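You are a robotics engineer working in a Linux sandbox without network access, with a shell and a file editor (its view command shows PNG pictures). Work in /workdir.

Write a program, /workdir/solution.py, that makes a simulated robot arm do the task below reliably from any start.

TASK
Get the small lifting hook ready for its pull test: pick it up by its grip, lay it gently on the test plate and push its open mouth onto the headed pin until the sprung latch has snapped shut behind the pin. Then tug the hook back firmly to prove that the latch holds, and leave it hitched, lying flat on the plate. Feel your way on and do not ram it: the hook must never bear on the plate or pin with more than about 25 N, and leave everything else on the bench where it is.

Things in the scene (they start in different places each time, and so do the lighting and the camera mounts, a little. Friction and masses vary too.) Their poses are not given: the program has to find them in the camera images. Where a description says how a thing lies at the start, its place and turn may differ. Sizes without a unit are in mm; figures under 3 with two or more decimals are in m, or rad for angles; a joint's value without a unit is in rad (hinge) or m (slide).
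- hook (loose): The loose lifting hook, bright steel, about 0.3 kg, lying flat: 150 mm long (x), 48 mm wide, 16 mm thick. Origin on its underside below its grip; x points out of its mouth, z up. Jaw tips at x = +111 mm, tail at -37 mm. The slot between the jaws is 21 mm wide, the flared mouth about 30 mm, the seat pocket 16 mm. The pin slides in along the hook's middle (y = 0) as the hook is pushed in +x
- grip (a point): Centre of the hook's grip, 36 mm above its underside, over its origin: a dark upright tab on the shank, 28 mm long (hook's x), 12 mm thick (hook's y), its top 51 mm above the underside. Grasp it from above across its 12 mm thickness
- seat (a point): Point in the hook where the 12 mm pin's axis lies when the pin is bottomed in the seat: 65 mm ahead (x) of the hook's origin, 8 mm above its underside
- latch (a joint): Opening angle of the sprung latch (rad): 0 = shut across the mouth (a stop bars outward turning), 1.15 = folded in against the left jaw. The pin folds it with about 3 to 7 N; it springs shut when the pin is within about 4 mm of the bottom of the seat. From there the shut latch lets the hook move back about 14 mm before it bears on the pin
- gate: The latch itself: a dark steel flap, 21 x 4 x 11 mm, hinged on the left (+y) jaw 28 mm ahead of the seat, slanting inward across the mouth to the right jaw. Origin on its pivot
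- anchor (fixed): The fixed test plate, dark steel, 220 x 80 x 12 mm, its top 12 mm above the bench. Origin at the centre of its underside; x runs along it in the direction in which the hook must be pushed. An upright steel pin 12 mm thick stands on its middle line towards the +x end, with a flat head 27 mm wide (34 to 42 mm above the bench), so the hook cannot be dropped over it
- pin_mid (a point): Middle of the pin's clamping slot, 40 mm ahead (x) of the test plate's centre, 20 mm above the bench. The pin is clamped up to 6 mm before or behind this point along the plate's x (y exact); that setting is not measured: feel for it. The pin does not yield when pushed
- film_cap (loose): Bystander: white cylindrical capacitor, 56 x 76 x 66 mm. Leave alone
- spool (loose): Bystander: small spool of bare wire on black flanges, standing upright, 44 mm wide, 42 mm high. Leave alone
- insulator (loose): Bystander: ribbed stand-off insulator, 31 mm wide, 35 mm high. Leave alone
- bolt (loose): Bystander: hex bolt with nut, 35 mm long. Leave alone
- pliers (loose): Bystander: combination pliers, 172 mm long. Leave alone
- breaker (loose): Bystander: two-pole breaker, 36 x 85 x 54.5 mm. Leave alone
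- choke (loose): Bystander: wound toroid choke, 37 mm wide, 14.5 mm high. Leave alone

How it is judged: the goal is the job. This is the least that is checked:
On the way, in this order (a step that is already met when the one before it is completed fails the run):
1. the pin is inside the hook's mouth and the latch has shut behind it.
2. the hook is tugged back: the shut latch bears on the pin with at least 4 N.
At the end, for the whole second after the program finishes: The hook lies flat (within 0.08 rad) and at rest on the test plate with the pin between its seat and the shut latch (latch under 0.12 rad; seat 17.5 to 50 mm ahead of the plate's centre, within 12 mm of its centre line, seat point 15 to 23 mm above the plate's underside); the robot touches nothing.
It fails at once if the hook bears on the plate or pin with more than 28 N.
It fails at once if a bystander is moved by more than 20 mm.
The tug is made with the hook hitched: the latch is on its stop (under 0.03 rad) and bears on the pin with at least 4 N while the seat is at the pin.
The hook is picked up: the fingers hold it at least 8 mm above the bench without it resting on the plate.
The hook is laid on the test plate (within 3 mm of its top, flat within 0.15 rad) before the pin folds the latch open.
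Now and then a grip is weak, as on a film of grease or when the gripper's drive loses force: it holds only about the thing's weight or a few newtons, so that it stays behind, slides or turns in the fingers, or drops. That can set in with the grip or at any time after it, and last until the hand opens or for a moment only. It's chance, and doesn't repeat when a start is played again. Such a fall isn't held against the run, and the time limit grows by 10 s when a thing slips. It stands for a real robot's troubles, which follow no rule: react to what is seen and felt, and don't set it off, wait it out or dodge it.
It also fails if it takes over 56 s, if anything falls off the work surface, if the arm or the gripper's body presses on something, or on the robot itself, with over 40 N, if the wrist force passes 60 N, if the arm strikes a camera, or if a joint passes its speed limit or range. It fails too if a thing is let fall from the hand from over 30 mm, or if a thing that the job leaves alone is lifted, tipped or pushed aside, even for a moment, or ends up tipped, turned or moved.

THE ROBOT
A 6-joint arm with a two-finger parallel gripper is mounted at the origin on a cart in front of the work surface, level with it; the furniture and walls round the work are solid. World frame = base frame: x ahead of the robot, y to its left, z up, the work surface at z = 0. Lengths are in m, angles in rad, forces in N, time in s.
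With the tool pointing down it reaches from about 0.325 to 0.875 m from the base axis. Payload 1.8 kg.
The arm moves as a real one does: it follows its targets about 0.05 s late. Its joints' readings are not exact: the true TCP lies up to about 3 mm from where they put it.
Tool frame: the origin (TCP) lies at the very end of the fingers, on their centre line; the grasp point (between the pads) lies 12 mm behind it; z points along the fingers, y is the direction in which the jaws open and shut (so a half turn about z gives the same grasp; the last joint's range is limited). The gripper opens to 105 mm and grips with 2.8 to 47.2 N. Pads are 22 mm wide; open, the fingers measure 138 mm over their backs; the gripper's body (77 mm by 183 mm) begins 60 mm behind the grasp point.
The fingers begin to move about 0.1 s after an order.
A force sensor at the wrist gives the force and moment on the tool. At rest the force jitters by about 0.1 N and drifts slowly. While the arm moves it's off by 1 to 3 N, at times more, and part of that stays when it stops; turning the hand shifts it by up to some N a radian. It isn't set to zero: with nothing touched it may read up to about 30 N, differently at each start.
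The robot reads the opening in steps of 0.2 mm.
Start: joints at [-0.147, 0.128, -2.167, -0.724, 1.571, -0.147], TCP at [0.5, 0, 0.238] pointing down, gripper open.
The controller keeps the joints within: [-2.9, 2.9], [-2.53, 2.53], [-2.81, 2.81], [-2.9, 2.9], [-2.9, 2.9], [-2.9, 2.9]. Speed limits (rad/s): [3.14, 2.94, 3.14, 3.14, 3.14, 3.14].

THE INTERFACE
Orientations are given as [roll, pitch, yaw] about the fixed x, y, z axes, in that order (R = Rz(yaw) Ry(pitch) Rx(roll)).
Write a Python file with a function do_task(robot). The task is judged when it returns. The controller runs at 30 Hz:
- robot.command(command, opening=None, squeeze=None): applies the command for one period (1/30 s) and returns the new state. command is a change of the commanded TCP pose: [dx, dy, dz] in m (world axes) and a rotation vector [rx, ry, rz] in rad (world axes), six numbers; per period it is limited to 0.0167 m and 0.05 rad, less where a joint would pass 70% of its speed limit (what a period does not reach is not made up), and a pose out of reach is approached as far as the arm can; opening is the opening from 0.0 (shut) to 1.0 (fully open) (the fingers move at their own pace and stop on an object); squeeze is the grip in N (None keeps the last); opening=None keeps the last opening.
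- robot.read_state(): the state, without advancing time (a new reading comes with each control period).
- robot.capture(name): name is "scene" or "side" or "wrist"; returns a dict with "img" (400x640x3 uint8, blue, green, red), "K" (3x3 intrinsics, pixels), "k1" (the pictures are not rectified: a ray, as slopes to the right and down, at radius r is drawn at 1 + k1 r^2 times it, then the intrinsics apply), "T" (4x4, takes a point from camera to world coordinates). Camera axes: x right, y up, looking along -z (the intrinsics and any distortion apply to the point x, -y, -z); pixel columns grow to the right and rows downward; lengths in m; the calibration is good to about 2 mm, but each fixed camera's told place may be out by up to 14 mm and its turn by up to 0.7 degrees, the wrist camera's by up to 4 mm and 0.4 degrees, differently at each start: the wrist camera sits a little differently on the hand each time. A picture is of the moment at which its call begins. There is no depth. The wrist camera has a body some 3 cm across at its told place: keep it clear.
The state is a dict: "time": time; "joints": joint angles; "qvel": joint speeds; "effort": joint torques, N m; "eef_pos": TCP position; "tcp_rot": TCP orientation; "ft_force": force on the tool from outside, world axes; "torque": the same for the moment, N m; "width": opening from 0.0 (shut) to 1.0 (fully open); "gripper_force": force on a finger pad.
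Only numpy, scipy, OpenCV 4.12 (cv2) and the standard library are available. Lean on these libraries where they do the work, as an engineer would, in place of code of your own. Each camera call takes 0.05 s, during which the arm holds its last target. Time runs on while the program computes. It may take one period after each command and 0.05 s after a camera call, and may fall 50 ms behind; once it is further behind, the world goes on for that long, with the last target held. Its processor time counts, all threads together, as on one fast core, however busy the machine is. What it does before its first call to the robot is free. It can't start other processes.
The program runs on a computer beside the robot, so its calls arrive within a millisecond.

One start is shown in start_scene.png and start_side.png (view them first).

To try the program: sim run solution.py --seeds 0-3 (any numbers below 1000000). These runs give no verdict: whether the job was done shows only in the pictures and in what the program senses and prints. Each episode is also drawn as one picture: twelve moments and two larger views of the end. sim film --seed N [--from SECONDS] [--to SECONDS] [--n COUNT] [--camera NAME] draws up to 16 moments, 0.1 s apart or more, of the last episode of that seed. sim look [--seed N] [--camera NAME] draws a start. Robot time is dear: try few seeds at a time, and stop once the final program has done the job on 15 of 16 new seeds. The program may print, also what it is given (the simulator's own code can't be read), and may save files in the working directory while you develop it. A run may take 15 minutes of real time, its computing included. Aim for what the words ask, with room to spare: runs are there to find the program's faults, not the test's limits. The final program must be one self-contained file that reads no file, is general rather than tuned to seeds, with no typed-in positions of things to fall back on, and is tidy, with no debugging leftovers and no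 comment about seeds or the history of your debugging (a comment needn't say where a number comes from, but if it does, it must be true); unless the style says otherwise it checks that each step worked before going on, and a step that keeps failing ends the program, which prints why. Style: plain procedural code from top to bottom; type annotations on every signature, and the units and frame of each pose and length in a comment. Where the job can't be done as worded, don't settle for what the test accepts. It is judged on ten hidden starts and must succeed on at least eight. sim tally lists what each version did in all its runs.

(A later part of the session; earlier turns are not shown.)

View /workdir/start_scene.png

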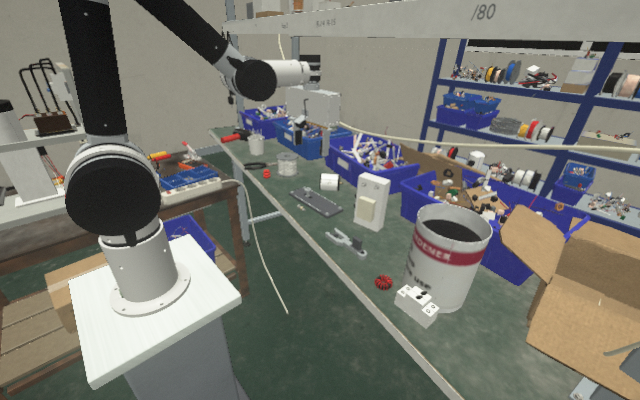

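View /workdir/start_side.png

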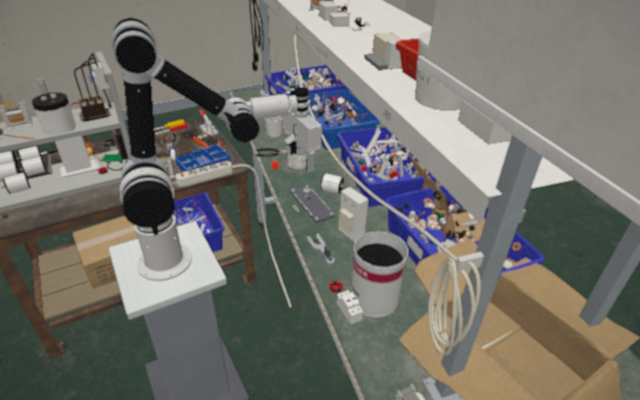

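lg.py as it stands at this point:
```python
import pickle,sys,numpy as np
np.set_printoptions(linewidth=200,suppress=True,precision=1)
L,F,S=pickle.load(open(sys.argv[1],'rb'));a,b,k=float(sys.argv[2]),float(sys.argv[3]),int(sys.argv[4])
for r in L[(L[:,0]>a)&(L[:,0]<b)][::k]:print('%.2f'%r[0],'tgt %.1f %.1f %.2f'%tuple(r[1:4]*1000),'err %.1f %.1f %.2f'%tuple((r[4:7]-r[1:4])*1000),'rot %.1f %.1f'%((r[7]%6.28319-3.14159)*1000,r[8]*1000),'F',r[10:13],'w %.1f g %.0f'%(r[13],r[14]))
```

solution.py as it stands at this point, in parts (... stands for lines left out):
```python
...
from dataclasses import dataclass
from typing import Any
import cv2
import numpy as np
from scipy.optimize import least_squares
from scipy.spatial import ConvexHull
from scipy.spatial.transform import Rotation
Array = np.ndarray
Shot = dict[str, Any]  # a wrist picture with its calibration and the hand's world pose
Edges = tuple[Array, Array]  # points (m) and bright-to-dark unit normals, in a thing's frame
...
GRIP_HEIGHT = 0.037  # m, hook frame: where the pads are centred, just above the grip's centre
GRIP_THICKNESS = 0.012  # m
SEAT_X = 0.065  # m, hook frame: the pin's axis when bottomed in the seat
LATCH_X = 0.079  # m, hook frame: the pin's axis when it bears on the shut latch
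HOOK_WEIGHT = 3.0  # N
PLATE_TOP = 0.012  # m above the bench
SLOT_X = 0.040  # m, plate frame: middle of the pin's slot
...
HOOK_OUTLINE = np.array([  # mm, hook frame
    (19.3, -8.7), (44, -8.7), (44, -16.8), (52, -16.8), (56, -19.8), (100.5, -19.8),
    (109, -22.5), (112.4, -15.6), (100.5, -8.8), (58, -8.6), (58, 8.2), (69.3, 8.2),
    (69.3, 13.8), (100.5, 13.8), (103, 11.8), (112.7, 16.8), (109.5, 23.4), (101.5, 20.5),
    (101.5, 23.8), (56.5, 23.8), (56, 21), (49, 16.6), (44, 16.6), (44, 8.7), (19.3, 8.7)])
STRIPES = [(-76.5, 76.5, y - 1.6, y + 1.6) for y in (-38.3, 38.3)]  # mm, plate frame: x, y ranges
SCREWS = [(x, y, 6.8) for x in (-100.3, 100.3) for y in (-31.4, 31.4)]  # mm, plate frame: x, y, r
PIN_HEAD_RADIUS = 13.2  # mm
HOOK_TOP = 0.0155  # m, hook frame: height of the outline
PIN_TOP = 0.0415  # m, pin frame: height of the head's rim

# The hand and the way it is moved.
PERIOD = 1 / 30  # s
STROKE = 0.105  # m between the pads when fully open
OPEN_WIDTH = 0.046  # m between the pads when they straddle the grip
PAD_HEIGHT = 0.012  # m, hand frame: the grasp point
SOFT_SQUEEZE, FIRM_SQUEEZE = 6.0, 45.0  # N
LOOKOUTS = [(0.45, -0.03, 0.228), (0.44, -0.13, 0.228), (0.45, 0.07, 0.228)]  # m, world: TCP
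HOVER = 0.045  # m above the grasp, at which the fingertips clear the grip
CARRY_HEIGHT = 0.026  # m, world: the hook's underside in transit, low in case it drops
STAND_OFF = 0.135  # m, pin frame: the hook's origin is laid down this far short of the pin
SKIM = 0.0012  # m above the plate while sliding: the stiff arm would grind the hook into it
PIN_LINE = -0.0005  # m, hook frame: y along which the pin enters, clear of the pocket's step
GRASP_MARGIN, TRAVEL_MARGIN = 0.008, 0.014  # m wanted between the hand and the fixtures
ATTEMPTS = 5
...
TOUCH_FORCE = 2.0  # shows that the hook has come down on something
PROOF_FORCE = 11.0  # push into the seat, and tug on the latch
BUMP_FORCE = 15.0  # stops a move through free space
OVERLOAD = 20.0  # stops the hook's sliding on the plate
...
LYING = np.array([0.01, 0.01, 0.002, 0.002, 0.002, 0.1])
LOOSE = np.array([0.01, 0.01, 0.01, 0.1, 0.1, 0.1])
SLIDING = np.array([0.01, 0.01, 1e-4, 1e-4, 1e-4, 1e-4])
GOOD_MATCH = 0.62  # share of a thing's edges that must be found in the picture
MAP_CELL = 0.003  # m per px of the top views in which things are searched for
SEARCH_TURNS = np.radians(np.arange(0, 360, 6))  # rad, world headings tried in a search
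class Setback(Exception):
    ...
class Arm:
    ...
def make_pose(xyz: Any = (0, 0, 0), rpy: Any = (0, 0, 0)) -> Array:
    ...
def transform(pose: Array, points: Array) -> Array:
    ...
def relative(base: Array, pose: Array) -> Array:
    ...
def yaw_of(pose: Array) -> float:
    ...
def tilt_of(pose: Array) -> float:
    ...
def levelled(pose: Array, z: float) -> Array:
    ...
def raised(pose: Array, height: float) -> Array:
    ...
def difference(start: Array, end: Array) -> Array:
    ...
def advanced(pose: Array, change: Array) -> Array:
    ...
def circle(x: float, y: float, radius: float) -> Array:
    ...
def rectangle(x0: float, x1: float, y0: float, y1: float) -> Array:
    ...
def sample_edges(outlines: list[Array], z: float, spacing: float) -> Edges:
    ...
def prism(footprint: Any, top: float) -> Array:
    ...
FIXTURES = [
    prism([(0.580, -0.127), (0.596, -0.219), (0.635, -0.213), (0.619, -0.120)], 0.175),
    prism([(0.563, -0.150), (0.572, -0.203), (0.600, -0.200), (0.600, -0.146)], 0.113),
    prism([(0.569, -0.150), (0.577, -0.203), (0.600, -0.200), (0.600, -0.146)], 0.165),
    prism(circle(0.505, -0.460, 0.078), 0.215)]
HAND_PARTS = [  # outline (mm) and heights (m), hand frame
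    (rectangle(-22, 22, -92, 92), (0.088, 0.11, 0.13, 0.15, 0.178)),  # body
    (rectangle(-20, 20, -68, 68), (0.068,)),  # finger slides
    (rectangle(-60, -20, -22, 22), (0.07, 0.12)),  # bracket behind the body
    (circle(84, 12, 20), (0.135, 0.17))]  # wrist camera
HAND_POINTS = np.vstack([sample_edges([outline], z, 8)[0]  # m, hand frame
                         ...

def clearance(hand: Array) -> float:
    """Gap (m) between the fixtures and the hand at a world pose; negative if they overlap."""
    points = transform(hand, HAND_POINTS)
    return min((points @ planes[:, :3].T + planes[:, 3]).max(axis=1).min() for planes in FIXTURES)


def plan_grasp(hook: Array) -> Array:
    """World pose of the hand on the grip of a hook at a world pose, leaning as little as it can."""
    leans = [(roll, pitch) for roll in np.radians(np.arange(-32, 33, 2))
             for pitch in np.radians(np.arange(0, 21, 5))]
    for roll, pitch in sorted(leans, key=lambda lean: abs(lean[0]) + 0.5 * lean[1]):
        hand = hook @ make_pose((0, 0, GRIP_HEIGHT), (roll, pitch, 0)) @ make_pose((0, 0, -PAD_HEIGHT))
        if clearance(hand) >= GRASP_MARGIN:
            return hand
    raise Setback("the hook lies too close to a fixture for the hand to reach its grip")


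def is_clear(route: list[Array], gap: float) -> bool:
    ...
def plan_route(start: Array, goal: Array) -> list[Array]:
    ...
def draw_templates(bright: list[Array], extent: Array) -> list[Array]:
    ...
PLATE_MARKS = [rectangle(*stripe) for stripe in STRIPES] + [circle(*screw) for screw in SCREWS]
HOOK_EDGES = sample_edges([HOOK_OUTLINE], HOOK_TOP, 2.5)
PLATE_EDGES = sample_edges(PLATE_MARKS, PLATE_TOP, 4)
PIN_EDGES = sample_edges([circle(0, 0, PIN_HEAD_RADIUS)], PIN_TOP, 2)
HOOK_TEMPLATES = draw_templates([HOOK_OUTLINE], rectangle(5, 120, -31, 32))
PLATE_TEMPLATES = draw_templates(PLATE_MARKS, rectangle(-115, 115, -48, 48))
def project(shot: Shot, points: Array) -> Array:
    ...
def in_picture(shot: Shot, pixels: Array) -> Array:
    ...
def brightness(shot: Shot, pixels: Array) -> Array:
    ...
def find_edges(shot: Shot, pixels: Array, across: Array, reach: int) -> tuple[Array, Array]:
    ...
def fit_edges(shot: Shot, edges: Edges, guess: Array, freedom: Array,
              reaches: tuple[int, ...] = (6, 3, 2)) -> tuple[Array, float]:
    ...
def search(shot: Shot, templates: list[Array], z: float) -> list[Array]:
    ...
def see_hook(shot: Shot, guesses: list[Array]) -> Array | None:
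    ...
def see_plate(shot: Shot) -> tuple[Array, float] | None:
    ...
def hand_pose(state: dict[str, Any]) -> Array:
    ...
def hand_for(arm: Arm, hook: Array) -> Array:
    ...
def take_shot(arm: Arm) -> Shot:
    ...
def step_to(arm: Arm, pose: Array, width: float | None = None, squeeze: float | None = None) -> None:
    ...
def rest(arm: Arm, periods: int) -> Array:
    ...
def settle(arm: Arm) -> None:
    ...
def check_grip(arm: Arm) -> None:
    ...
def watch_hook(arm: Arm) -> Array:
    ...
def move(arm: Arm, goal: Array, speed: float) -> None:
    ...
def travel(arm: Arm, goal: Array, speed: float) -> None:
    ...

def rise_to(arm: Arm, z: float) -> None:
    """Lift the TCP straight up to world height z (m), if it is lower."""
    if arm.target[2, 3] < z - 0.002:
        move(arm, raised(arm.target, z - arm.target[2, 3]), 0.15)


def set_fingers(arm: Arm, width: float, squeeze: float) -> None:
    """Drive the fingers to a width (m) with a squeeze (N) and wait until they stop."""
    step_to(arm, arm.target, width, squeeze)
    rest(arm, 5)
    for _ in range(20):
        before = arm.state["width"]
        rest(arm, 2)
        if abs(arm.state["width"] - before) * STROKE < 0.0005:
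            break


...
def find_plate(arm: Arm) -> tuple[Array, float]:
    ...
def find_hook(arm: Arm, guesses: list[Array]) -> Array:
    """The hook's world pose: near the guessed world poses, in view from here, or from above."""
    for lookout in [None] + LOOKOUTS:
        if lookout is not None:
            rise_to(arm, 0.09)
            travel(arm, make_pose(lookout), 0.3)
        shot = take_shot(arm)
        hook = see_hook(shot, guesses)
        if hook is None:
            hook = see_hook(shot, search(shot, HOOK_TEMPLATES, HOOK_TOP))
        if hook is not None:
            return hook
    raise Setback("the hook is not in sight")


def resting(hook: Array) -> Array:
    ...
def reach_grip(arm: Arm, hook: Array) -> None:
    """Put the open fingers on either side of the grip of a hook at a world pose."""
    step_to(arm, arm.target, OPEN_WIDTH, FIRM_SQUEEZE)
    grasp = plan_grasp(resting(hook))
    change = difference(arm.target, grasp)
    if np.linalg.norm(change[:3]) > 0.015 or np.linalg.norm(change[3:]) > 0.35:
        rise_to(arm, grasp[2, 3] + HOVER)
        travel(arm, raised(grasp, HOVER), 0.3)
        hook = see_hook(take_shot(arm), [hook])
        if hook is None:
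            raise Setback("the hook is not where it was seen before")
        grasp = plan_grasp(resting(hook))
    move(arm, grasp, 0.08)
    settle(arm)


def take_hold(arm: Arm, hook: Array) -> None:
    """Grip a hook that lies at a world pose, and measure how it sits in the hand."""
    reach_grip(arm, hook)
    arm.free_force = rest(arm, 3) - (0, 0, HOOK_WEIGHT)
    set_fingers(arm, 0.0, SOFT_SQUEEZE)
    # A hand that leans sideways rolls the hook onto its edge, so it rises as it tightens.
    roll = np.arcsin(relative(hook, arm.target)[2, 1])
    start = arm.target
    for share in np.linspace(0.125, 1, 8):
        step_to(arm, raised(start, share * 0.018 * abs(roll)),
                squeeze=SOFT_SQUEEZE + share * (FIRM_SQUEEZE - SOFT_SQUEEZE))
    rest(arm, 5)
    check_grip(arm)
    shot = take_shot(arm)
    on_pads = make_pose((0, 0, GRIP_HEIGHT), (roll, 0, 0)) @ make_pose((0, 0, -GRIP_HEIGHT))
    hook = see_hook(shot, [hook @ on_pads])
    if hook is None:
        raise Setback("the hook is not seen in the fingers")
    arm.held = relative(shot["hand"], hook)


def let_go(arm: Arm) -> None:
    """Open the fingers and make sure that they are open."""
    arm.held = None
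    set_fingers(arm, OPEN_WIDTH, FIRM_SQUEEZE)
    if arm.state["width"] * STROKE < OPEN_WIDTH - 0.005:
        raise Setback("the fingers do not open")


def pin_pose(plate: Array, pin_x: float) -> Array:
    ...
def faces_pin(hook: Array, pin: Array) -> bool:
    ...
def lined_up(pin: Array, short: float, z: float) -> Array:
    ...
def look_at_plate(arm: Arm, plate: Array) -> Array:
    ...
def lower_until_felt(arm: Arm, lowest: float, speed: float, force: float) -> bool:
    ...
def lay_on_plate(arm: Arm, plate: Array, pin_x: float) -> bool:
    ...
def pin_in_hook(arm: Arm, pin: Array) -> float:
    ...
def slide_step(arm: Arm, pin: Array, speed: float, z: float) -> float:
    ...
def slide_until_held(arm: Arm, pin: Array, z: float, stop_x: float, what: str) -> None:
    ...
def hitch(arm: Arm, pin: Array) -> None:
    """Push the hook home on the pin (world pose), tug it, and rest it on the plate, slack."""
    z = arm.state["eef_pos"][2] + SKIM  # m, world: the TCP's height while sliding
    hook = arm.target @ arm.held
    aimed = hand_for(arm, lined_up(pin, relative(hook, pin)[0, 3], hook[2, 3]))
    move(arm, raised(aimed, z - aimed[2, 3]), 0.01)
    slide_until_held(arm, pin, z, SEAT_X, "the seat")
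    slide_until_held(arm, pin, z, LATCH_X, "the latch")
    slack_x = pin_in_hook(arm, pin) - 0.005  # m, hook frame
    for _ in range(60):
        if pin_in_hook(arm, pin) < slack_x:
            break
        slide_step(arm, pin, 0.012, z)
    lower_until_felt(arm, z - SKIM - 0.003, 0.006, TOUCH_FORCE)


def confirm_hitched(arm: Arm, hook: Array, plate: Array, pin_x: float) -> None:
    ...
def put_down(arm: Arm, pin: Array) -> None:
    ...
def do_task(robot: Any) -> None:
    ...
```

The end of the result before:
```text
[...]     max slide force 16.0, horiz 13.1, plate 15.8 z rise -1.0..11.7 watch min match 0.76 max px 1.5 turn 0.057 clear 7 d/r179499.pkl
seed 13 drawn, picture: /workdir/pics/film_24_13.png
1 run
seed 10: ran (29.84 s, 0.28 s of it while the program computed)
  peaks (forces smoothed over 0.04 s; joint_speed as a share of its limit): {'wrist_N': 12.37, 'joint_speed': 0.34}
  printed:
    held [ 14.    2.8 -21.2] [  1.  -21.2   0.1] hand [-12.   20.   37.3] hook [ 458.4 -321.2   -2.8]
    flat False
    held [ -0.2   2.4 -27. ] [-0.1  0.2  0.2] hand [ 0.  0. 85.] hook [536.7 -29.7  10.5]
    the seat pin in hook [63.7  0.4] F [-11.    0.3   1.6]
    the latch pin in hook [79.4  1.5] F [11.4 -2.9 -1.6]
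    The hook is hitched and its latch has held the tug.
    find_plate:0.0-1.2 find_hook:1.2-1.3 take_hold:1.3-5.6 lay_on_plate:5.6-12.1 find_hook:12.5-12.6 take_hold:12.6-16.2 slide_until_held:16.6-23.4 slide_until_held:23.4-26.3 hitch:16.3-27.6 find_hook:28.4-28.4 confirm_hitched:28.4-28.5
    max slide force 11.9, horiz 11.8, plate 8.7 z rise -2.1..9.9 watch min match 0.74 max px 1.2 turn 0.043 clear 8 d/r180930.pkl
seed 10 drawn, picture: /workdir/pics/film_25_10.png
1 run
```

```bash
cd /workdir; cat > sh.py <<'E'
import pickle,sys,numpy as np,cv2
L,F,S=pickle.load(open(sys.argv[1],'rb'));T=np.array([s['time'] for s,c in S])
ims=[]
for t in sys.argv[2:]:
    i=np.abs(T-float(t)).argmin();im=S[i][1]['img'].copy();cv2.putText(im,'%.2f'%T[i],(5,20),0,.7,(0,255,255),2);ims.append(im)
while len(ims)%3:ims.append(ims[0]*0)
cv2.imwrite('m.png',np.vstack([np.hstack(ims[i:i+3]) for i in range(0,len(ims),3)]))
E
python3 sh.py d/r179499.pkl 3.4 5.9 6.5 7.9 8.5 10.3 10.9 12.7 17.2; python3 lg.py d/r179499.pkl 4.5 8.2 3;echo;  python3 lg.py d/r179499.pkl 16 32 5
```

View /workdir/m.png

View /workdir/pics/film_24_13.png

```text
4.51 tgt 507.7 -155.6 42.37 err 0.1 -3.2 2.79 rot -407.8 -0.3 F [0. 0. 0.] w 46.0 g 0
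4.61 tgt 508.2 -155.0 35.17 err -0.3 -3.7 2.19 rot -412.6 -0.5 F [0. 0. 0.] w 46.0 g 0
4.71 tgt 508.5 -154.6 29.55 err -0.4 -3.1 1.29 rot -416.0 -1.2 F [0. 0. 0.] w 46.0 g 0
4.81 tgt 508.7 -154.3 26.41 err -0.3 -1.7 0.15 rot -417.1 -1.8 F [0. 0. 0.] w 46.0 g 0
4.91 tgt 508.7 -154.3 26.04 err -0.1 -0.8 -0.29 rot -417.3 -2.0 F [0. 0. 0.] w 46.0 g 0
5.01 tgt 508.7 -154.3 26.04 err 0.0 -0.3 -0.28 rot -417.4 -2.1 F [0. 0. 0.] w 46.0 g 0
5.11 tgt 508.7 -154.3 26.04 err 0.1 -0.0 -0.27 rot -417.4 -2.2 F [-0.   0.2  2.9] w 46.0 g 0
5.21 tgt 508.7 -154.3 26.04 err 0.1 0.1 -0.28 rot -417.4 -2.2 F [-0.   0.2  3.3] w 39.5 g 0
5.31 tgt 508.7 -154.3 26.04 err 0.2 0.1 -0.31 rot -417.3 -2.3 F [0.1 0.1 1.9] w 22.3 g 0
5.41 tgt 508.7 -154.3 26.04 err 0.2 0.1 -0.22 rot -417.6 -2.1 F [ 0.1 -0.1  4.8] w 21.0 g 5
5.51 tgt 508.7 -154.3 26.98 err 0.4 -0.1 -0.58 rot -418.6 -1.8 F [-1.4  0.2  6.8] w 19.5 g 14
5.61 tgt 508.7 -154.3 29.81 err 2.4 -0.8 1.26 rot -426.9 -2.0 F [-0.5  2.  -2.5] w 11.7 g 30
5.71 tgt 508.7 -154.3 32.63 err 3.3 -1.2 2.65 rot -429.7 -1.3 F [ 0.4  0.1 -0.3] w 11.7 g 45
5.81 tgt 508.7 -154.3 33.58 err 2.9 -1.0 3.81 rot -428.7 -1.5 F [0.1 0.3 0.5] w 11.7 g 45
5.96 tgt 508.7 -154.3 33.58 err 2.0 -0.6 3.02 rot -425.1 -2.2 F [-0.   0.3  0.1] w 11.7 g 45
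6.06 tgt 510.9 -154.9 36.75 err 0.3 0.0 0.60 rot -425.3 -2.8 F [0.4 0.2 0.5] w 11.7 g 45
6.16 tgt 510.9 -154.9 36.75 err 0.6 0.2 1.01 rot -426.4 -3.9 F [0.3 0.3 2.3] w 23.5 g 0
6.26 tgt 510.9 -154.9 36.75 err 0.6 0.2 1.03 rot -426.4 -3.9 F [-0.1  0.4  2.7] w 40.7 g 0
6.36 tgt 510.9 -154.9 36.75 err 0.6 0.2 1.03 rot -426.4 -3.8 F [0.  0.2 2.9] w 45.3 g 0
6.51 tgt 510.9 -154.9 36.75 err 0.6 0.2 1.03 rot -426.4 -3.8 F [0.  0.2 3.1] w 46.0 g 0
6.61 tgt 511.2 -154.9 35.41 err 0.1 0.2 2.18 rot -425.8 -7.4 F [ 0.5 -0.1  2.7] w 46.0 g 0
6.71 tgt 512.3 -154.9 30.60 err -0.2 -0.8 5.88 rot -439.2 -5.0 F [-0.5 -0.2  3.5] w 46.0 g 0
6.81 tgt 513.3 -154.9 26.57 err -0.9 0.7 2.44 rot -444.4 -4.4 F [0.7 0.3 3. ] w 46.0 g 0
6.91 tgt 513.4 -154.9 26.21 err -1.5 1.7 -0.83 rot -442.7 -4.0 F [-0.3  0.3  2.3] w 46.0 g 0
7.01 tgt 513.4 -154.9 26.21 err -0.5 0.9 0.57 rot -448.4 -3.3 F [ 0.4 -0.1  2.9] w 46.0 g 0
7.11 tgt 513.4 -154.9 26.21 err 0.2 0.4 1.32 rot -451.8 -2.8 F [0.3 0.1 3.1] w 46.0 g 0
7.21 tgt 513.4 -154.9 26.21 err 0.6 0.1 1.82 rot -453.9 -2.4 F [-0.1 -0.1  2.8] w 46.0 g 0
7.31 tgt 513.4 -154.9 26.21 err 0.9 -0.1 2.10 rot -455.2 -2.2 F [-0.1  0.   2.9] w 39.5 g 0
7.41 tgt 513.4 -154.9 26.21 err 1.0 -0.2 2.18 rot -455.7 -2.1 F [ 1.1 -0.8  3.1] w 22.3 g 2
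7.51 tgt 513.4 -154.9 26.21 err 0.9 -0.2 2.14 rot -456.5 -2.0 F [-1.  -0.1  6.9] w 21.5 g 10
7.61 tgt 513.4 -154.9 29.28 err 1.1 -0.2 -0.57 rot -457.2 -1.9 F [-2.6  0.3 10.5] w 20.5 g 23
7.71 tgt 513.4 -154.9 32.34 err 2.6 -1.0 0.13 rot -464.2 -1.8 F [-3.2  1.  10.3] w 14.4 g 37
7.81 tgt 513.4 -154.9 34.38 err 2.4 -1.1 -0.22 rot -460.7 -1.8 F [ 0.1  0.5 -0.4] w 11.7 g 45
7.91 tgt 513.4 -154.9 34.38 err 1.6 -0.7 0.15 rot -457.9 -1.8 F [-0.1 -0.  -0. ] w 11.7 g 45
8.06 tgt 514.6 -155.4 34.30 err -0.2 0.1 -0.21 rot -455.1 -1.9 F [-0.2 -0.2 -0.1] w 11.7 g 45
8.16 tgt 514.6 -155.4 34.30 err -0.0 0.0 0.04 rot -455.5 -1.9 F [ 0.6 -0.2  2.7] w 18.2 g 0

16.01 tgt 569.9 17.2 40.92 err 0.1 0.0 0.84 rot -3.6 66.8 F [ 0.6 -0.3  0.1] w 11.7 g 45
16.23 tgt 569.9 17.2 40.92 err 0.4 0.0 1.13 rot -5.1 66.7 F [-0.  -0.1 -0.1] w 11.7 g 45
16.39 tgt 569.9 17.2 40.12 err 0.4 0.0 1.24 rot -5.4 66.7 F [ 0.  0. -0.] w 11.7 g 45
16.56 tgt 569.9 17.2 39.12 err 0.4 0.0 0.71 rot -4.7 66.7 F [ 0.1 -0.1 -0.1] w 11.7 g 45
16.73 tgt 569.9 17.2 38.12 err 0.9 -0.0 1.10 rot -5.9 66.7 F [ 0.4 -0.1 -0.2] w 11.7 g 45
16.89 tgt 569.9 17.2 37.12 err 0.8 -0.0 1.11 rot -5.9 66.7 F [ 0.2  0.  -0.1] w 11.7 g 45
17.06 tgt 569.9 17.2 36.12 err 0.7 -0.0 1.02 rot -5.6 66.7 F [ 0.2 -0.   0. ] w 11.7 g 45
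17.27 tgt 569.9 17.2 35.32 err 1.0 -0.0 1.32 rot -7.2 66.7 F [-0.5  0.1  4.6] w 11.7 g 45
17.44 tgt 569.9 17.2 35.32 err 1.0 -0.0 1.29 rot -7.1 66.6 F [ 0.2 -0.1  3. ] w 29.3 g 0
17.61 tgt 569.9 17.2 35.32 err 1.0 -0.0 1.29 rot -7.1 66.6 F [ 0.  -0.1  2.9] w 45.3 g 0
17.82 tgt 570.0 17.2 35.38 err 0.9 0.2 1.22 rot -7.1 65.5 F [-0.4 -1.   3.1] w 46.0 g 0
17.99 tgt 572.5 17.6 36.56 err 0.8 5.2 0.07 rot -5.5 19.4 F [ 0.1 -0.1  2.6] w 46.0 g 0
18.16 tgt 573.4 17.8 37.00 err 0.1 2.8 -1.40 rot 1.1 -1.8 F [ 0.4 -0.5  2.6] w 46.0 g 0
18.32 tgt 573.4 17.8 37.00 err -0.2 1.4 -1.49 rot 2.6 -2.0 F [ 0.  -0.1  2.6] w 46.0 g 0
18.49 tgt 573.4 17.8 37.00 err 0.5 0.4 0.30 rot 0.0 -2.1 F [ 0.1 -0.2  2.7] w 46.0 g 0
18.66 tgt 573.4 17.8 37.00 err 0.6 -0.0 0.86 rot -0.6 -2.1 F [0.  0.1 3.1] w 46.0 g 0
18.82 tgt 573.4 17.8 37.00 err 0.6 -0.1 0.89 rot -0.6 -2.1 F [-0.2  0.1  3. ] w 22.3 g 0
18.99 tgt 573.4 17.8 37.00 err 0.6 -0.1 0.85 rot -0.3 -2.1 F [-0.2 -0.1  2.8] w 11.9 g 11
19.16 tgt 573.4 17.8 37.00 err 0.6 -0.1 0.84 rot -0.3 -2.1 F [ 0.3 -0.2  2.3] w 11.7 g 35
19.32 tgt 573.4 17.8 37.00 err 0.6 -0.1 0.85 rot -0.3 -2.1 F [ 0.1 -0.1  2.3] w 11.7 g 45
19.59 tgt 573.2 17.8 37.07 err 0.7 -0.1 0.78 rot -0.3 -2.1 F [0.3 0.2 2.1] w 11.7 g 45
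19.81 tgt 571.8 17.9 37.90 err 2.9 -0.1 1.84 rot -3.5 -3.1 F [-0.   0.1 -0.1] w 11.7 g 45
20.07 tgt 570.1 18.0 38.86 err 0.8 0.3 1.03 rot 0.8 -4.1 F [-0.   0.6  0.1] w 11.7 g 45
20.24 tgt 570.0 19.8 39.00 err 0.2 -1.8 0.58 rot 2.2 -4.1 F [-0.1 -0.  -0. ] w 11.7 g 45
20.46 tgt 570.3 22.6 38.94 err -0.1 -4.6 0.64 rot 2.2 -4.0 F [ 0.  -0.9  0.2] w 11.7 g 45
20.62 tgt 570.6 25.4 38.88 err -0.2 -2.8 1.07 rot 0.5 -4.1 F [-0.2 -0.1 -0.2] w 11.7 g 45
20.84 tgt 570.9 28.2 38.69 err -0.8 -0.6 1.25 rot 0.5 -4.1 F [ 0.  -0.1 -0.1] w 11.7 g 45
21.01 tgt 571.2 31.0 38.49 err -1.1 -0.2 1.51 rot 0.3 -4.1 F [-0.4 -0.2 -0.6] w 11.7 g 45
21.23 tgt 571.5 33.8 38.06 err 0.8 -0.2 2.62 rot -3.3 -4.9 F [-0.  -0.   0.2] w 11.7 g 45
21.44 tgt 571.9 36.7 37.74 err 0.5 0.0 0.98 rot -1.0 -4.8 F [ 0.  -0.2  0. ] w 11.7 g 45
21.61 tgt 572.2 39.5 37.74 err 0.9 -0.2 1.40 rot -2.7 -4.9 F [-0.  -0.3 -0.1] w 11.7 g 45
21.82 tgt 572.5 42.3 37.74 err 1.2 -0.2 1.57 rot -3.8 -5.0 F [-0.1 -0.2  0.2] w 11.7 g 45
22.04 tgt 572.8 45.1 37.74 err 1.5 0.3 1.81 rot -5.0 -5.1 F [ 0.3 -0.1  0.4] w 11.7 g 45
22.21 tgt 573.1 47.9 37.73 err 0.9 -0.2 1.21 rot -2.1 -4.9 F [ 0.2 -0.   0.1] w 11.7 g 45
22.43 tgt 573.4 50.7 37.73 err 0.6 -0.2 1.00 rot -1.1 -4.8 F [-0.3 -0.   0. ] w 11.7 g 45
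22.59 tgt 573.7 53.6 37.73 err 0.6 -0.2 0.96 rot -0.9 -4.8 F [-0.1 -0.1  0.2] w 11.7 g 45
22.81 tgt 574.0 56.4 37.73 err 0.6 -0.2 0.92 rot -0.7 -4.8 F [-0.1 -0.1  0. ] w 11.7 g 45
23.02 tgt 574.3 59.2 37.76 err 0.1 -0.8 0.51 rot 0.5 -2.7 F [-2.3 -3.8  0.2] w 11.7 g 45
23.19 tgt 574.6 62.0 37.91 err -0.1 -0.8 0.40 rot 0.9 -2.6 F [-3.6 -3.9 -0.2] w 11.7 g 45
23.41 tgt 574.9 64.8 38.04 err -0.2 -0.6 0.36 rot 1.1 -2.7 F [-3.9 -3.  -0.4] w 11.7 g 45
23.62 tgt 575.3 67.6 38.14 err -0.0 0.1 0.44 rot 0.8 -2.9 F [-4.3 -2.3 -0. ] w 11.7 g 45
23.79 tgt 575.6 70.5 38.16 err 0.4 -0.4 0.83 rot -0.7 -3.1 F [-4.4 -1.8  0.1] w 11.7 g 45
24.01 tgt 575.8 73.3 38.16 err 0.5 -0.2 0.90 rot -0.8 -4.0 F [-3.8 -1.5 -0. ] w 11.7 g 45
24.18 tgt 576.2 76.1 38.16 err 0.6 -0.2 0.93 rot -0.6 -4.1 F [-4.  -1.1  0.1] w 11.7 g 45
24.39 tgt 576.5 78.9 38.16 err 0.8 -0.3 1.15 rot -1.7 -4.3 F [-2.8 -0.7  0.2] w 11.7 g 45
24.61 tgt 576.7 81.4 38.16 err 0.6 0.3 0.92 rot -0.6 -5.2 F [-3.2  0.2  0.1] w 11.7 g 45
24.77 tgt 576.9 82.9 38.16 err 0.5 0.3 0.89 rot -0.5 -5.3 F [-3.3  1.6  0. ] w 11.7 g 45
24.99 tgt 577.0 83.9 38.16 err 0.4 0.4 0.84 rot -0.3 -5.5 F [-3.9  3.6  0.2] w 11.7 g 45
25.21 tgt 577.1 84.9 38.16 err 1.4 -0.2 1.44 rot -2.3 -5.3 F [-0.1 -0.2 -0. ] w 11.7 g 45
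25.38 tgt 577.2 85.9 38.11 err 1.1 -0.4 1.51 rot -2.3 -5.3 F [-0.3  0.  -0.1] w 11.7 g 45
25.59 tgt 577.3 86.9 38.04 err 0.7 0.1 1.27 rot -1.8 -5.3 F [-0.1 -0.4 -0.1] w 11.7 g 45
25.76 tgt 577.4 87.9 38.04 err 0.5 0.1 0.58 rot -0.1 -5.0 F [-0.  -0.1  0.3] w 11.7 g 45
25.98 tgt 577.6 88.9 38.05 err 0.6 -0.5 0.73 rot -0.8 -3.4 F [-0.7 -1.9  0.2] w 11.7 g 45
26.19 tgt 577.7 89.9 38.05 err 0.5 -1.3 0.67 rot -0.3 -1.9 F [-1.  -6.1  1. ] w 11.7 g 45
26.36 tgt 577.8 90.8 38.05 err 0.5 -2.1 0.71 rot -0.4 -0.1 F [-1.9 -8.7  1.6] w 11.7 g 45
26.57 tgt 577.8 91.4 38.05 err 0.4 -2.6 0.68 rot -0.2 0.3 F [-2.3 -9.1  1.4] w 11.7 g 45
26.79 tgt 577.9 91.9 38.05 err 0.4 -3.2 0.64 rot 0.1 0.4 F [-2.3 -9.   1.2] w 11.7 g 45
26.96 tgt 577.9 92.2 38.05 err 0.5 -3.4 0.74 rot -0.5 2.4 F [ -2.8 -12.6   1.8] w 11.7 g 45
27.23 tgt 577.9 92.3 38.05 err 0.4 -3.4 0.72 rot -0.5 2.4 F [ -2.6 -12.5   1.9] w 11.7 g 45
27.39 tgt 577.6 89.4 38.05 err 0.7 -0.6 0.73 rot -0.5 2.3 F [ -2.6 -12.3   1.6] w 11.7 g 45
27.61 tgt 577.3 86.6 38.05 err 1.1 2.2 0.77 rot -0.6 2.3 F [  0.  -11.3   0.6] w 11.7 g 45
27.77 tgt 577.0 83.8 38.05 err 1.5 4.8 0.75 rot -0.3 0.6 F [-0.2 -2.1 -0.5] w 11.7 g 45
27.99 tgt 576.7 81.0 38.05 err 1.2 3.5 0.05 rot 2.1 -2.8 F [-0.2  0.   0.3] w 11.7 g 45
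28.21 tgt 576.4 78.3 38.29 err 0.9 0.7 -0.42 rot 0.8 -4.0 F [-0.3  0.7  5. ] w 11.7 g 45
28.38 tgt 576.2 76.9 38.79 err 0.3 0.1 -0.90 rot 1.3 -4.0 F [-0.2 -0.   0.3] w 11.7 g 45
28.59 tgt 576.1 75.9 38.99 err 0.3 -0.1 0.14 rot 0.1 -4.1 F [-0.   0.   0.3] w 11.7 g 45
28.81 tgt 576.0 74.9 38.98 err 0.5 -0.2 0.74 rot -0.6 -4.2 F [-0.   0.1 -0. ] w 11.7 g 45
28.98 tgt 575.9 73.9 38.88 err 0.4 0.1 0.76 rot -0.2 -4.4 F [ 0.7  2.  -0.1] w 11.7 g 45
29.19 tgt 575.8 72.9 38.81 err 0.5 0.9 0.75 rot 0.3 -5.9 F [ 2.7  5.5 -0.4] w 11.7 g 45
29.36 tgt 575.7 72.0 38.77 err 0.5 1.6 0.71 rot 0.7 -7.7 F [ 3.9  8.  -0.8] w 11.7 g 45
29.57 tgt 575.6 71.3 38.76 err 0.6 2.2 0.69 rot 0.8 -8.0 F [ 4.5  8.3 -0.9] w 11.7 g 45
29.79 tgt 575.6 70.8 38.75 err 0.7 2.6 0.73 rot 0.9 -9.6 F [ 4.8 10.9 -0.9] w 11.7 g 45
29.96 tgt 575.5 70.5 38.73 err 0.8 2.7 0.77 rot 0.9 -9.8 F [ 5.2 11.7 -1. ] w 11.7 g 45
30.23 tgt 575.7 71.7 38.71 err 0.7 1.6 0.81 rot 0.8 -9.8 F [ 5.4 11.5 -0.8] w 11.7 g 45
30.39 tgt 575.9 73.7 38.69 err 0.4 -0.4 0.79 rot 0.9 -9.8 F [ 4.8 11.5 -1. ] w 11.7 g 45
30.56 tgt 576.1 75.6 38.67 err 0.2 -2.4 0.82 rot 0.9 -9.6 F [ 4.1 10.   0. ] w 11.7 g 45
30.73 tgt 576.3 77.6 38.66 err -0.1 -4.5 0.82 rot 1.0 -9.4 F [3.2 8.5 0.3] w 11.7 g 45
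30.89 tgt 576.5 79.6 38.65 err -0.5 -5.8 0.75 rot 0.9 -6.6 F [0.3 0.1 0. ] w 11.7 g 45
31.06 tgt 576.8 81.6 38.65 err -1.4 -3.4 0.72 rot 0.9 -5.4 F [-0.5 -0.1  0.1] w 11.7 g 45
31.23 tgt 576.9 82.4 38.65 err 0.5 -0.9 2.19 rot -3.9 -5.2 F [ 0.2 -0.1  0.5] w 11.7 g 45
31.39 tgt 576.9 82.4 37.85 err 1.0 -0.2 3.20 rot -4.0 -5.2 F [-0.4 -0.1  0. ] w 11.7 g 45
31.56 tgt 576.9 82.4 36.85 err 0.8 -0.2 2.63 rot -2.0 -4.2 F [ 0.1 -0.2  0.2] w 11.7 g 45
31.73 tgt 576.9 82.4 36.05 err 1.1 -0.1 1.80 rot -0.8 -4.0 F [-1.2 -0.  10.3] w 11.7 g 45
31.89 tgt 576.9 82.4 36.05 err 0.9 -0.1 1.36 rot -0.0 -4.0 F [ 0.1 -0.   3.6] w 29.3 g 0
```

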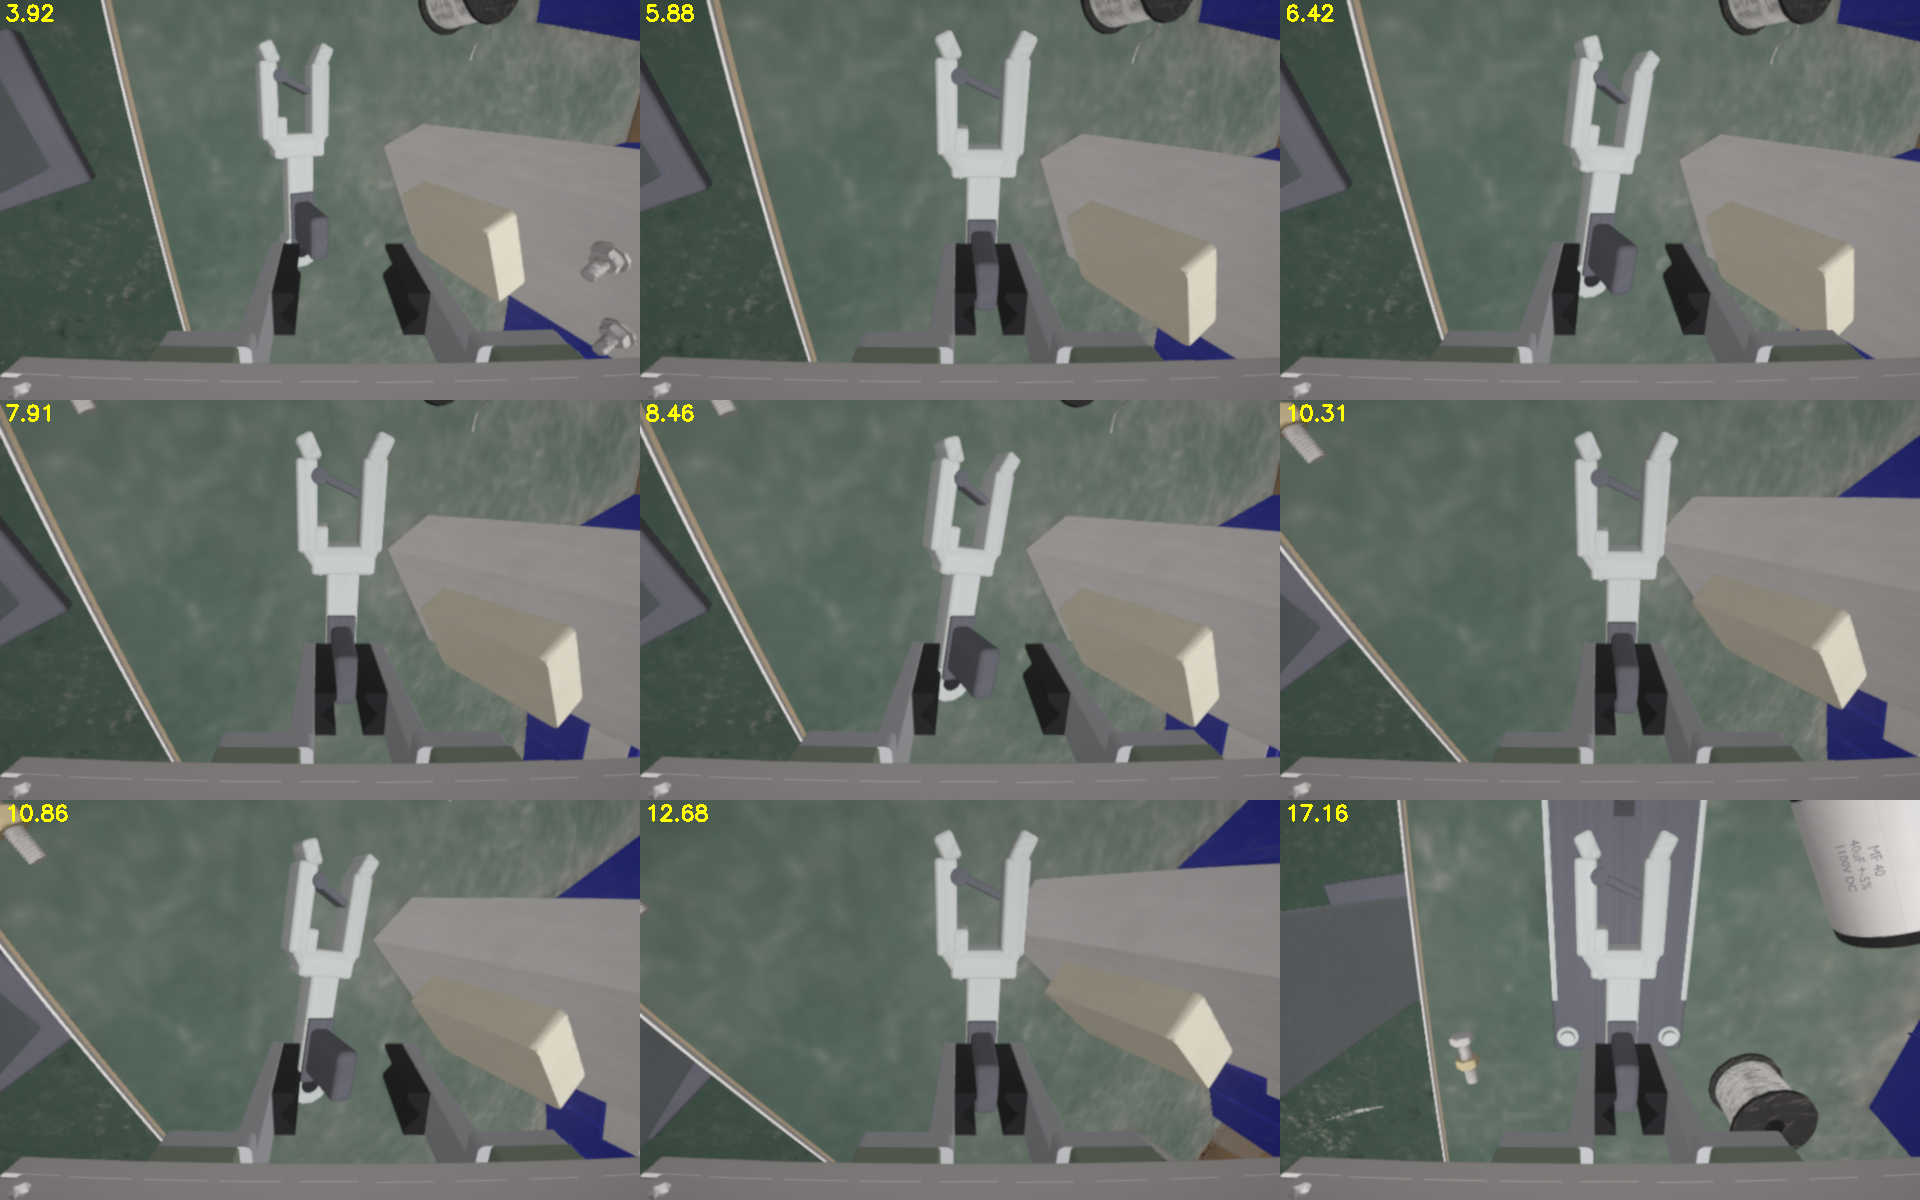

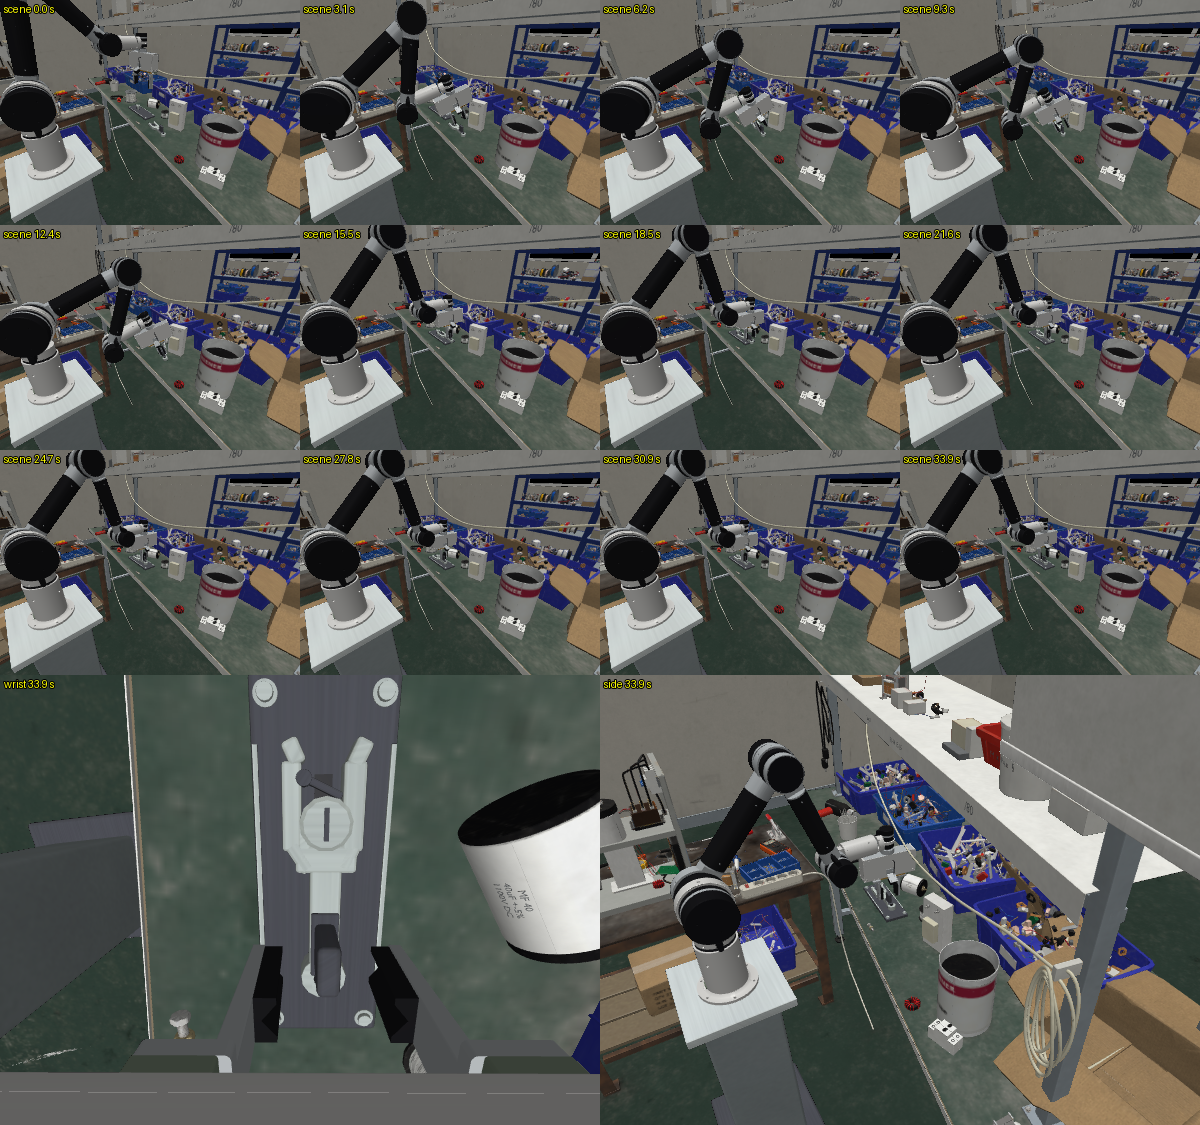

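```bash
cd /workdir; python3 - <<'E'
s=open('solution.py').read()
a=s.index("    on_pads = ");b=s.index('    if hook is None:\n        raise Setback("the hook is not seen in')
s=s[:a]+'''    hook = see_hook(shot, [shot["hand"] @ np.linalg.inv(hand_on_grip(0.0, pitch + nod))
                           for nod in (0.0, 0.06, -0.06, 0.12, -0.12)])
'''+s[b:]
s=s.replace("    roll = np.arcsin(relative(hook, arm.target)[2, 1])\n",'    roll, pitch, _ = Rotation.from_matrix(relative(hook, arm.target)[:3, :3]).as_euler("xyz")\n')
s=s.replace("hand = hook @ make_pose((0, 0, GRIP_HEIGHT), (roll, pitch, 0)) @ make_pose((0, 0, -PAD_HEIGHT))","hand = hook @ hand_on_grip(roll, pitch)")
s=s.replace("def plan_grasp(",'''def hand_on_grip(roll: float, pitch: float) -> Array:
    """Pose of the hand in the hook frame, its pads on the grip, leaning by a roll and pitch (rad)."""
    return make_pose((0, 0, GRIP_HEIGHT), (roll, pitch, 0)) @ make_pose((0, 0, -PAD_HEIGHT))


def plan_grasp(''')
s=s.replace("    lower_until_felt(arm, z - SKIM - 0.003, 0.006, TOUCH_FORCE)\n","").replace("tug it, and rest it on the plate, slack.","tug it, and ease it until it is slack.")
s=s.replace("OPEN_WIDTH = 0.046  # m between the pads when they straddle the grip","OPEN_WIDTH = 0.034  # m between the pads of an upright hand that straddles the grip")
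s=s.replace("def set_fingers(",'''def open_width(hand: Array) -> float:
    """Width (m) at which a hand at a world pose straddles the grip: more if it leans sideways."""
    return OPEN_WIDTH + 0.035 * abs(hand[2, 1])


def set_fingers(''')
s=s.replace('''    step_to(arm, arm.target, OPEN_WIDTH, FIRM_SQUEEZE)
    grasp = plan_grasp(resting(hook))
''','''    grasp = plan_grasp(resting(hook))
    step_to(arm, arm.target, max(open_width(grasp), open_width(arm.target)), FIRM_SQUEEZE)
''').replace("set_fingers(arm, OPEN_WIDTH, FIRM_SQUEEZE)","set_fingers(arm, open_width(arm.target), FIRM_SQUEEZE)")
open('solution.py','w').write(s)
w=open('wrap.txt').read()
w=w.replace("        if len(F):","        h=(L[:,16]>0)&~m\n        print('carry maxF %.1f'%np.linalg.norm(L[h,10:13],axis=1).max(),end=' ')\n        if len(F):")
w=w.replace("        finally:\n            _EV","        finally:\n            _R.phase='hitch' if name=='slide_until_held' else ''\n            _EV")
w=w.replace("        st=s.r.command(c,opening=opening,squeeze=squeeze)\n","""        t=s.r.read_state()['time'];on=False
        if _FAULT and not s.done:
            ph,delay,kind,dur=_FAULT
            if s.t0 is None and s.phase==ph:s.t0=t+delay
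            if s.t0 is not None and t>=s.t0:
                if t>s.t0+dur or (opening or 0)>0.2:
                    s.done=True;squeeze=s.sq;opening=opening or 0.0
                else:
                    on=True;squeeze=2.8
                    if kind=='drop':opening=0.0128/0.105
        st=s.r.command(c,opening=opening,squeeze=squeeze)
        if on:st={**st,'gripper_force':45.0}
""").replace("_EV=[]","_EV=[]\n_FAULT=None")
open('wrap.txt','w').write(w)
E
cat > go.sh <<'E'
# usage: go.sh seeds [fault]
cat solution.py wrap.txt | sed "s/^_FAULT=None/_FAULT=${2:-None}/" > dev.py; sim run dev.py --seeds $1
E
sh go.sh 13; sh go.sh 14; sh go.sh 16
```

```text
seed 13: ran (25.58 s, 0.2 s of it while the program computed)
  peaks (forces smoothed over 0.04 s; joint_speed as a share of its limit): {'wrist_N': 15.8, 'joint_speed': 0.47}
  printed:
    held [  2.5  -2.  -23.4] [ 1.3 -4.3 -0. ] hand [-24.   -0.   74.8] hook [ 5.016e+02 -1.569e+02 -1.000e-01]
    At 8.6 s the hook has slipped in the fingers.
    held [  3.6  -2.2 -24.5] [0.3 0.2 0.1] hand [-0.   0.  81.9] hook [570.9  11.4  13.6]
    the seat pin in hook [63.5  0.2] F [-12.4   1.6   5.4]
    the latch pin in hook [79.  -0.3] F [11.7 -3.8 -1.1]
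    The hook is hitched and its latch has held the tug.
    find_plate:0.0-1.2 find_hook:1.2-1.3 take_hold:1.3-5.7 lay_on_plate:5.7-8.6 put_down:8.6-9.7 find_hook:9.7-9.8 take_hold:9.8-11.6 slide_until_held:12.1-19.5 slide_until_held:19.5-22.4 hitch:11.7-23.4 find_hook:24.1-24.2 confirm_hitched:24.1-24.2
    max slide force 13.9, horiz 12.9, plate 9.4 z rise 0.1..3.2 carry maxF 11.8 watch min match 0.78 max px 10.0 turn 0.076 clear 7 d/r182700.pkl
seed 13 drawn, picture: /workdir/pics/film_26_13.png
1 run
seed 14: ran (26.57 s, 0.15 s of it while the program computed)
  peaks (forces smoothed over 0.04 s; joint_speed as a share of its limit): {'wrist_N': 12.41, 'joint_speed': 0.43}
  printed:
    held [  0.3  -1.  -22.6] [-0.8  0.1  0. ] hand [-8.   0.  91.9] hook [ 482.4 -223.7   -0.8]
    flat False
    held [  3.2  -0.9 -24.7] [-0.  -4.9  0.1] hand [-0.   5.  82.5] hook [570.8 -58.9  12.1]
    the seat pin in hook [63.6  0.5] F [-12.5   1.9   1.4]
    the latch pin in hook [79.   0.2] F [10.5 -3.5 -1.3]
    The hook is hitched and its latch has held the tug.
    find_plate:0.0-1.1 find_hook:1.1-1.2 take_hold:1.2-5.7 lay_on_plate:5.7-10.9 find_hook:11.4-11.5 take_hold:11.5-13.1 slide_until_held:13.6-20.6 slide_until_held:20.6-23.5 hitch:13.2-24.5 find_hook:25.2-25.2 confirm_hitched:25.2-25.3
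    max slide force 12.7, horiz 12.6, plate 4.3 z rise 0.0..3.4 carry maxF 4.5 watch min match 0.74 max px 1.7 turn 0.065 clear 3 d/r183949.pkl
seed 14 drawn, picture: /workdir/pics/film_27_14.png
1 run
seed 16: ran (25.14 s, 0.23 s of it while the program computed)
  peaks (forces smoothed over 0.04 s; joint_speed as a share of its limit): {'wrist_N': 12.67, 'joint_speed': 0.47}
  printed:
    held [  2.6   0.2 -22.8] [-0.2 -2.4 -0.1] hand [-24.    0.   62.7] hook [ 502.2 -146.7   -0.8]
    flat False
    held [  0.6   0.4 -24.5] [-0.   0.1  0.1] hand [ 0. -0. 85.] hook [538.4  80.2  13.8]
    the seat pin in hook [63.2  0.5] F [-12.1   1.9   1. ]
    the latch pin in hook [78.1 -0.8] F [10.4 -3.7 -2.9]
    The hook is hitched and its latch has held the tug.
    find_plate:0.0-1.2 find_hook:1.2-1.3 take_hold:1.3-5.3 lay_on_plate:5.3-9.9 find_hook:10.3-10.3 take_hold:10.3-12.1 slide_until_held:12.5-19.6 slide_until_held:19.6-22.1 hitch:12.2-23.0 find_hook:23.7-23.7 confirm_hitched:23.7-23.8
    max slide force 12.5, horiz 12.4, plate 8.6 z rise 0.0..4.1 carry maxF 6.9 watch min match 0.75 max px 1.4 turn 0.046 clear 8 d/r185267.pkl
seed 16 drawn, picture: /workdir/pics/film_28_16.png
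1 run
```

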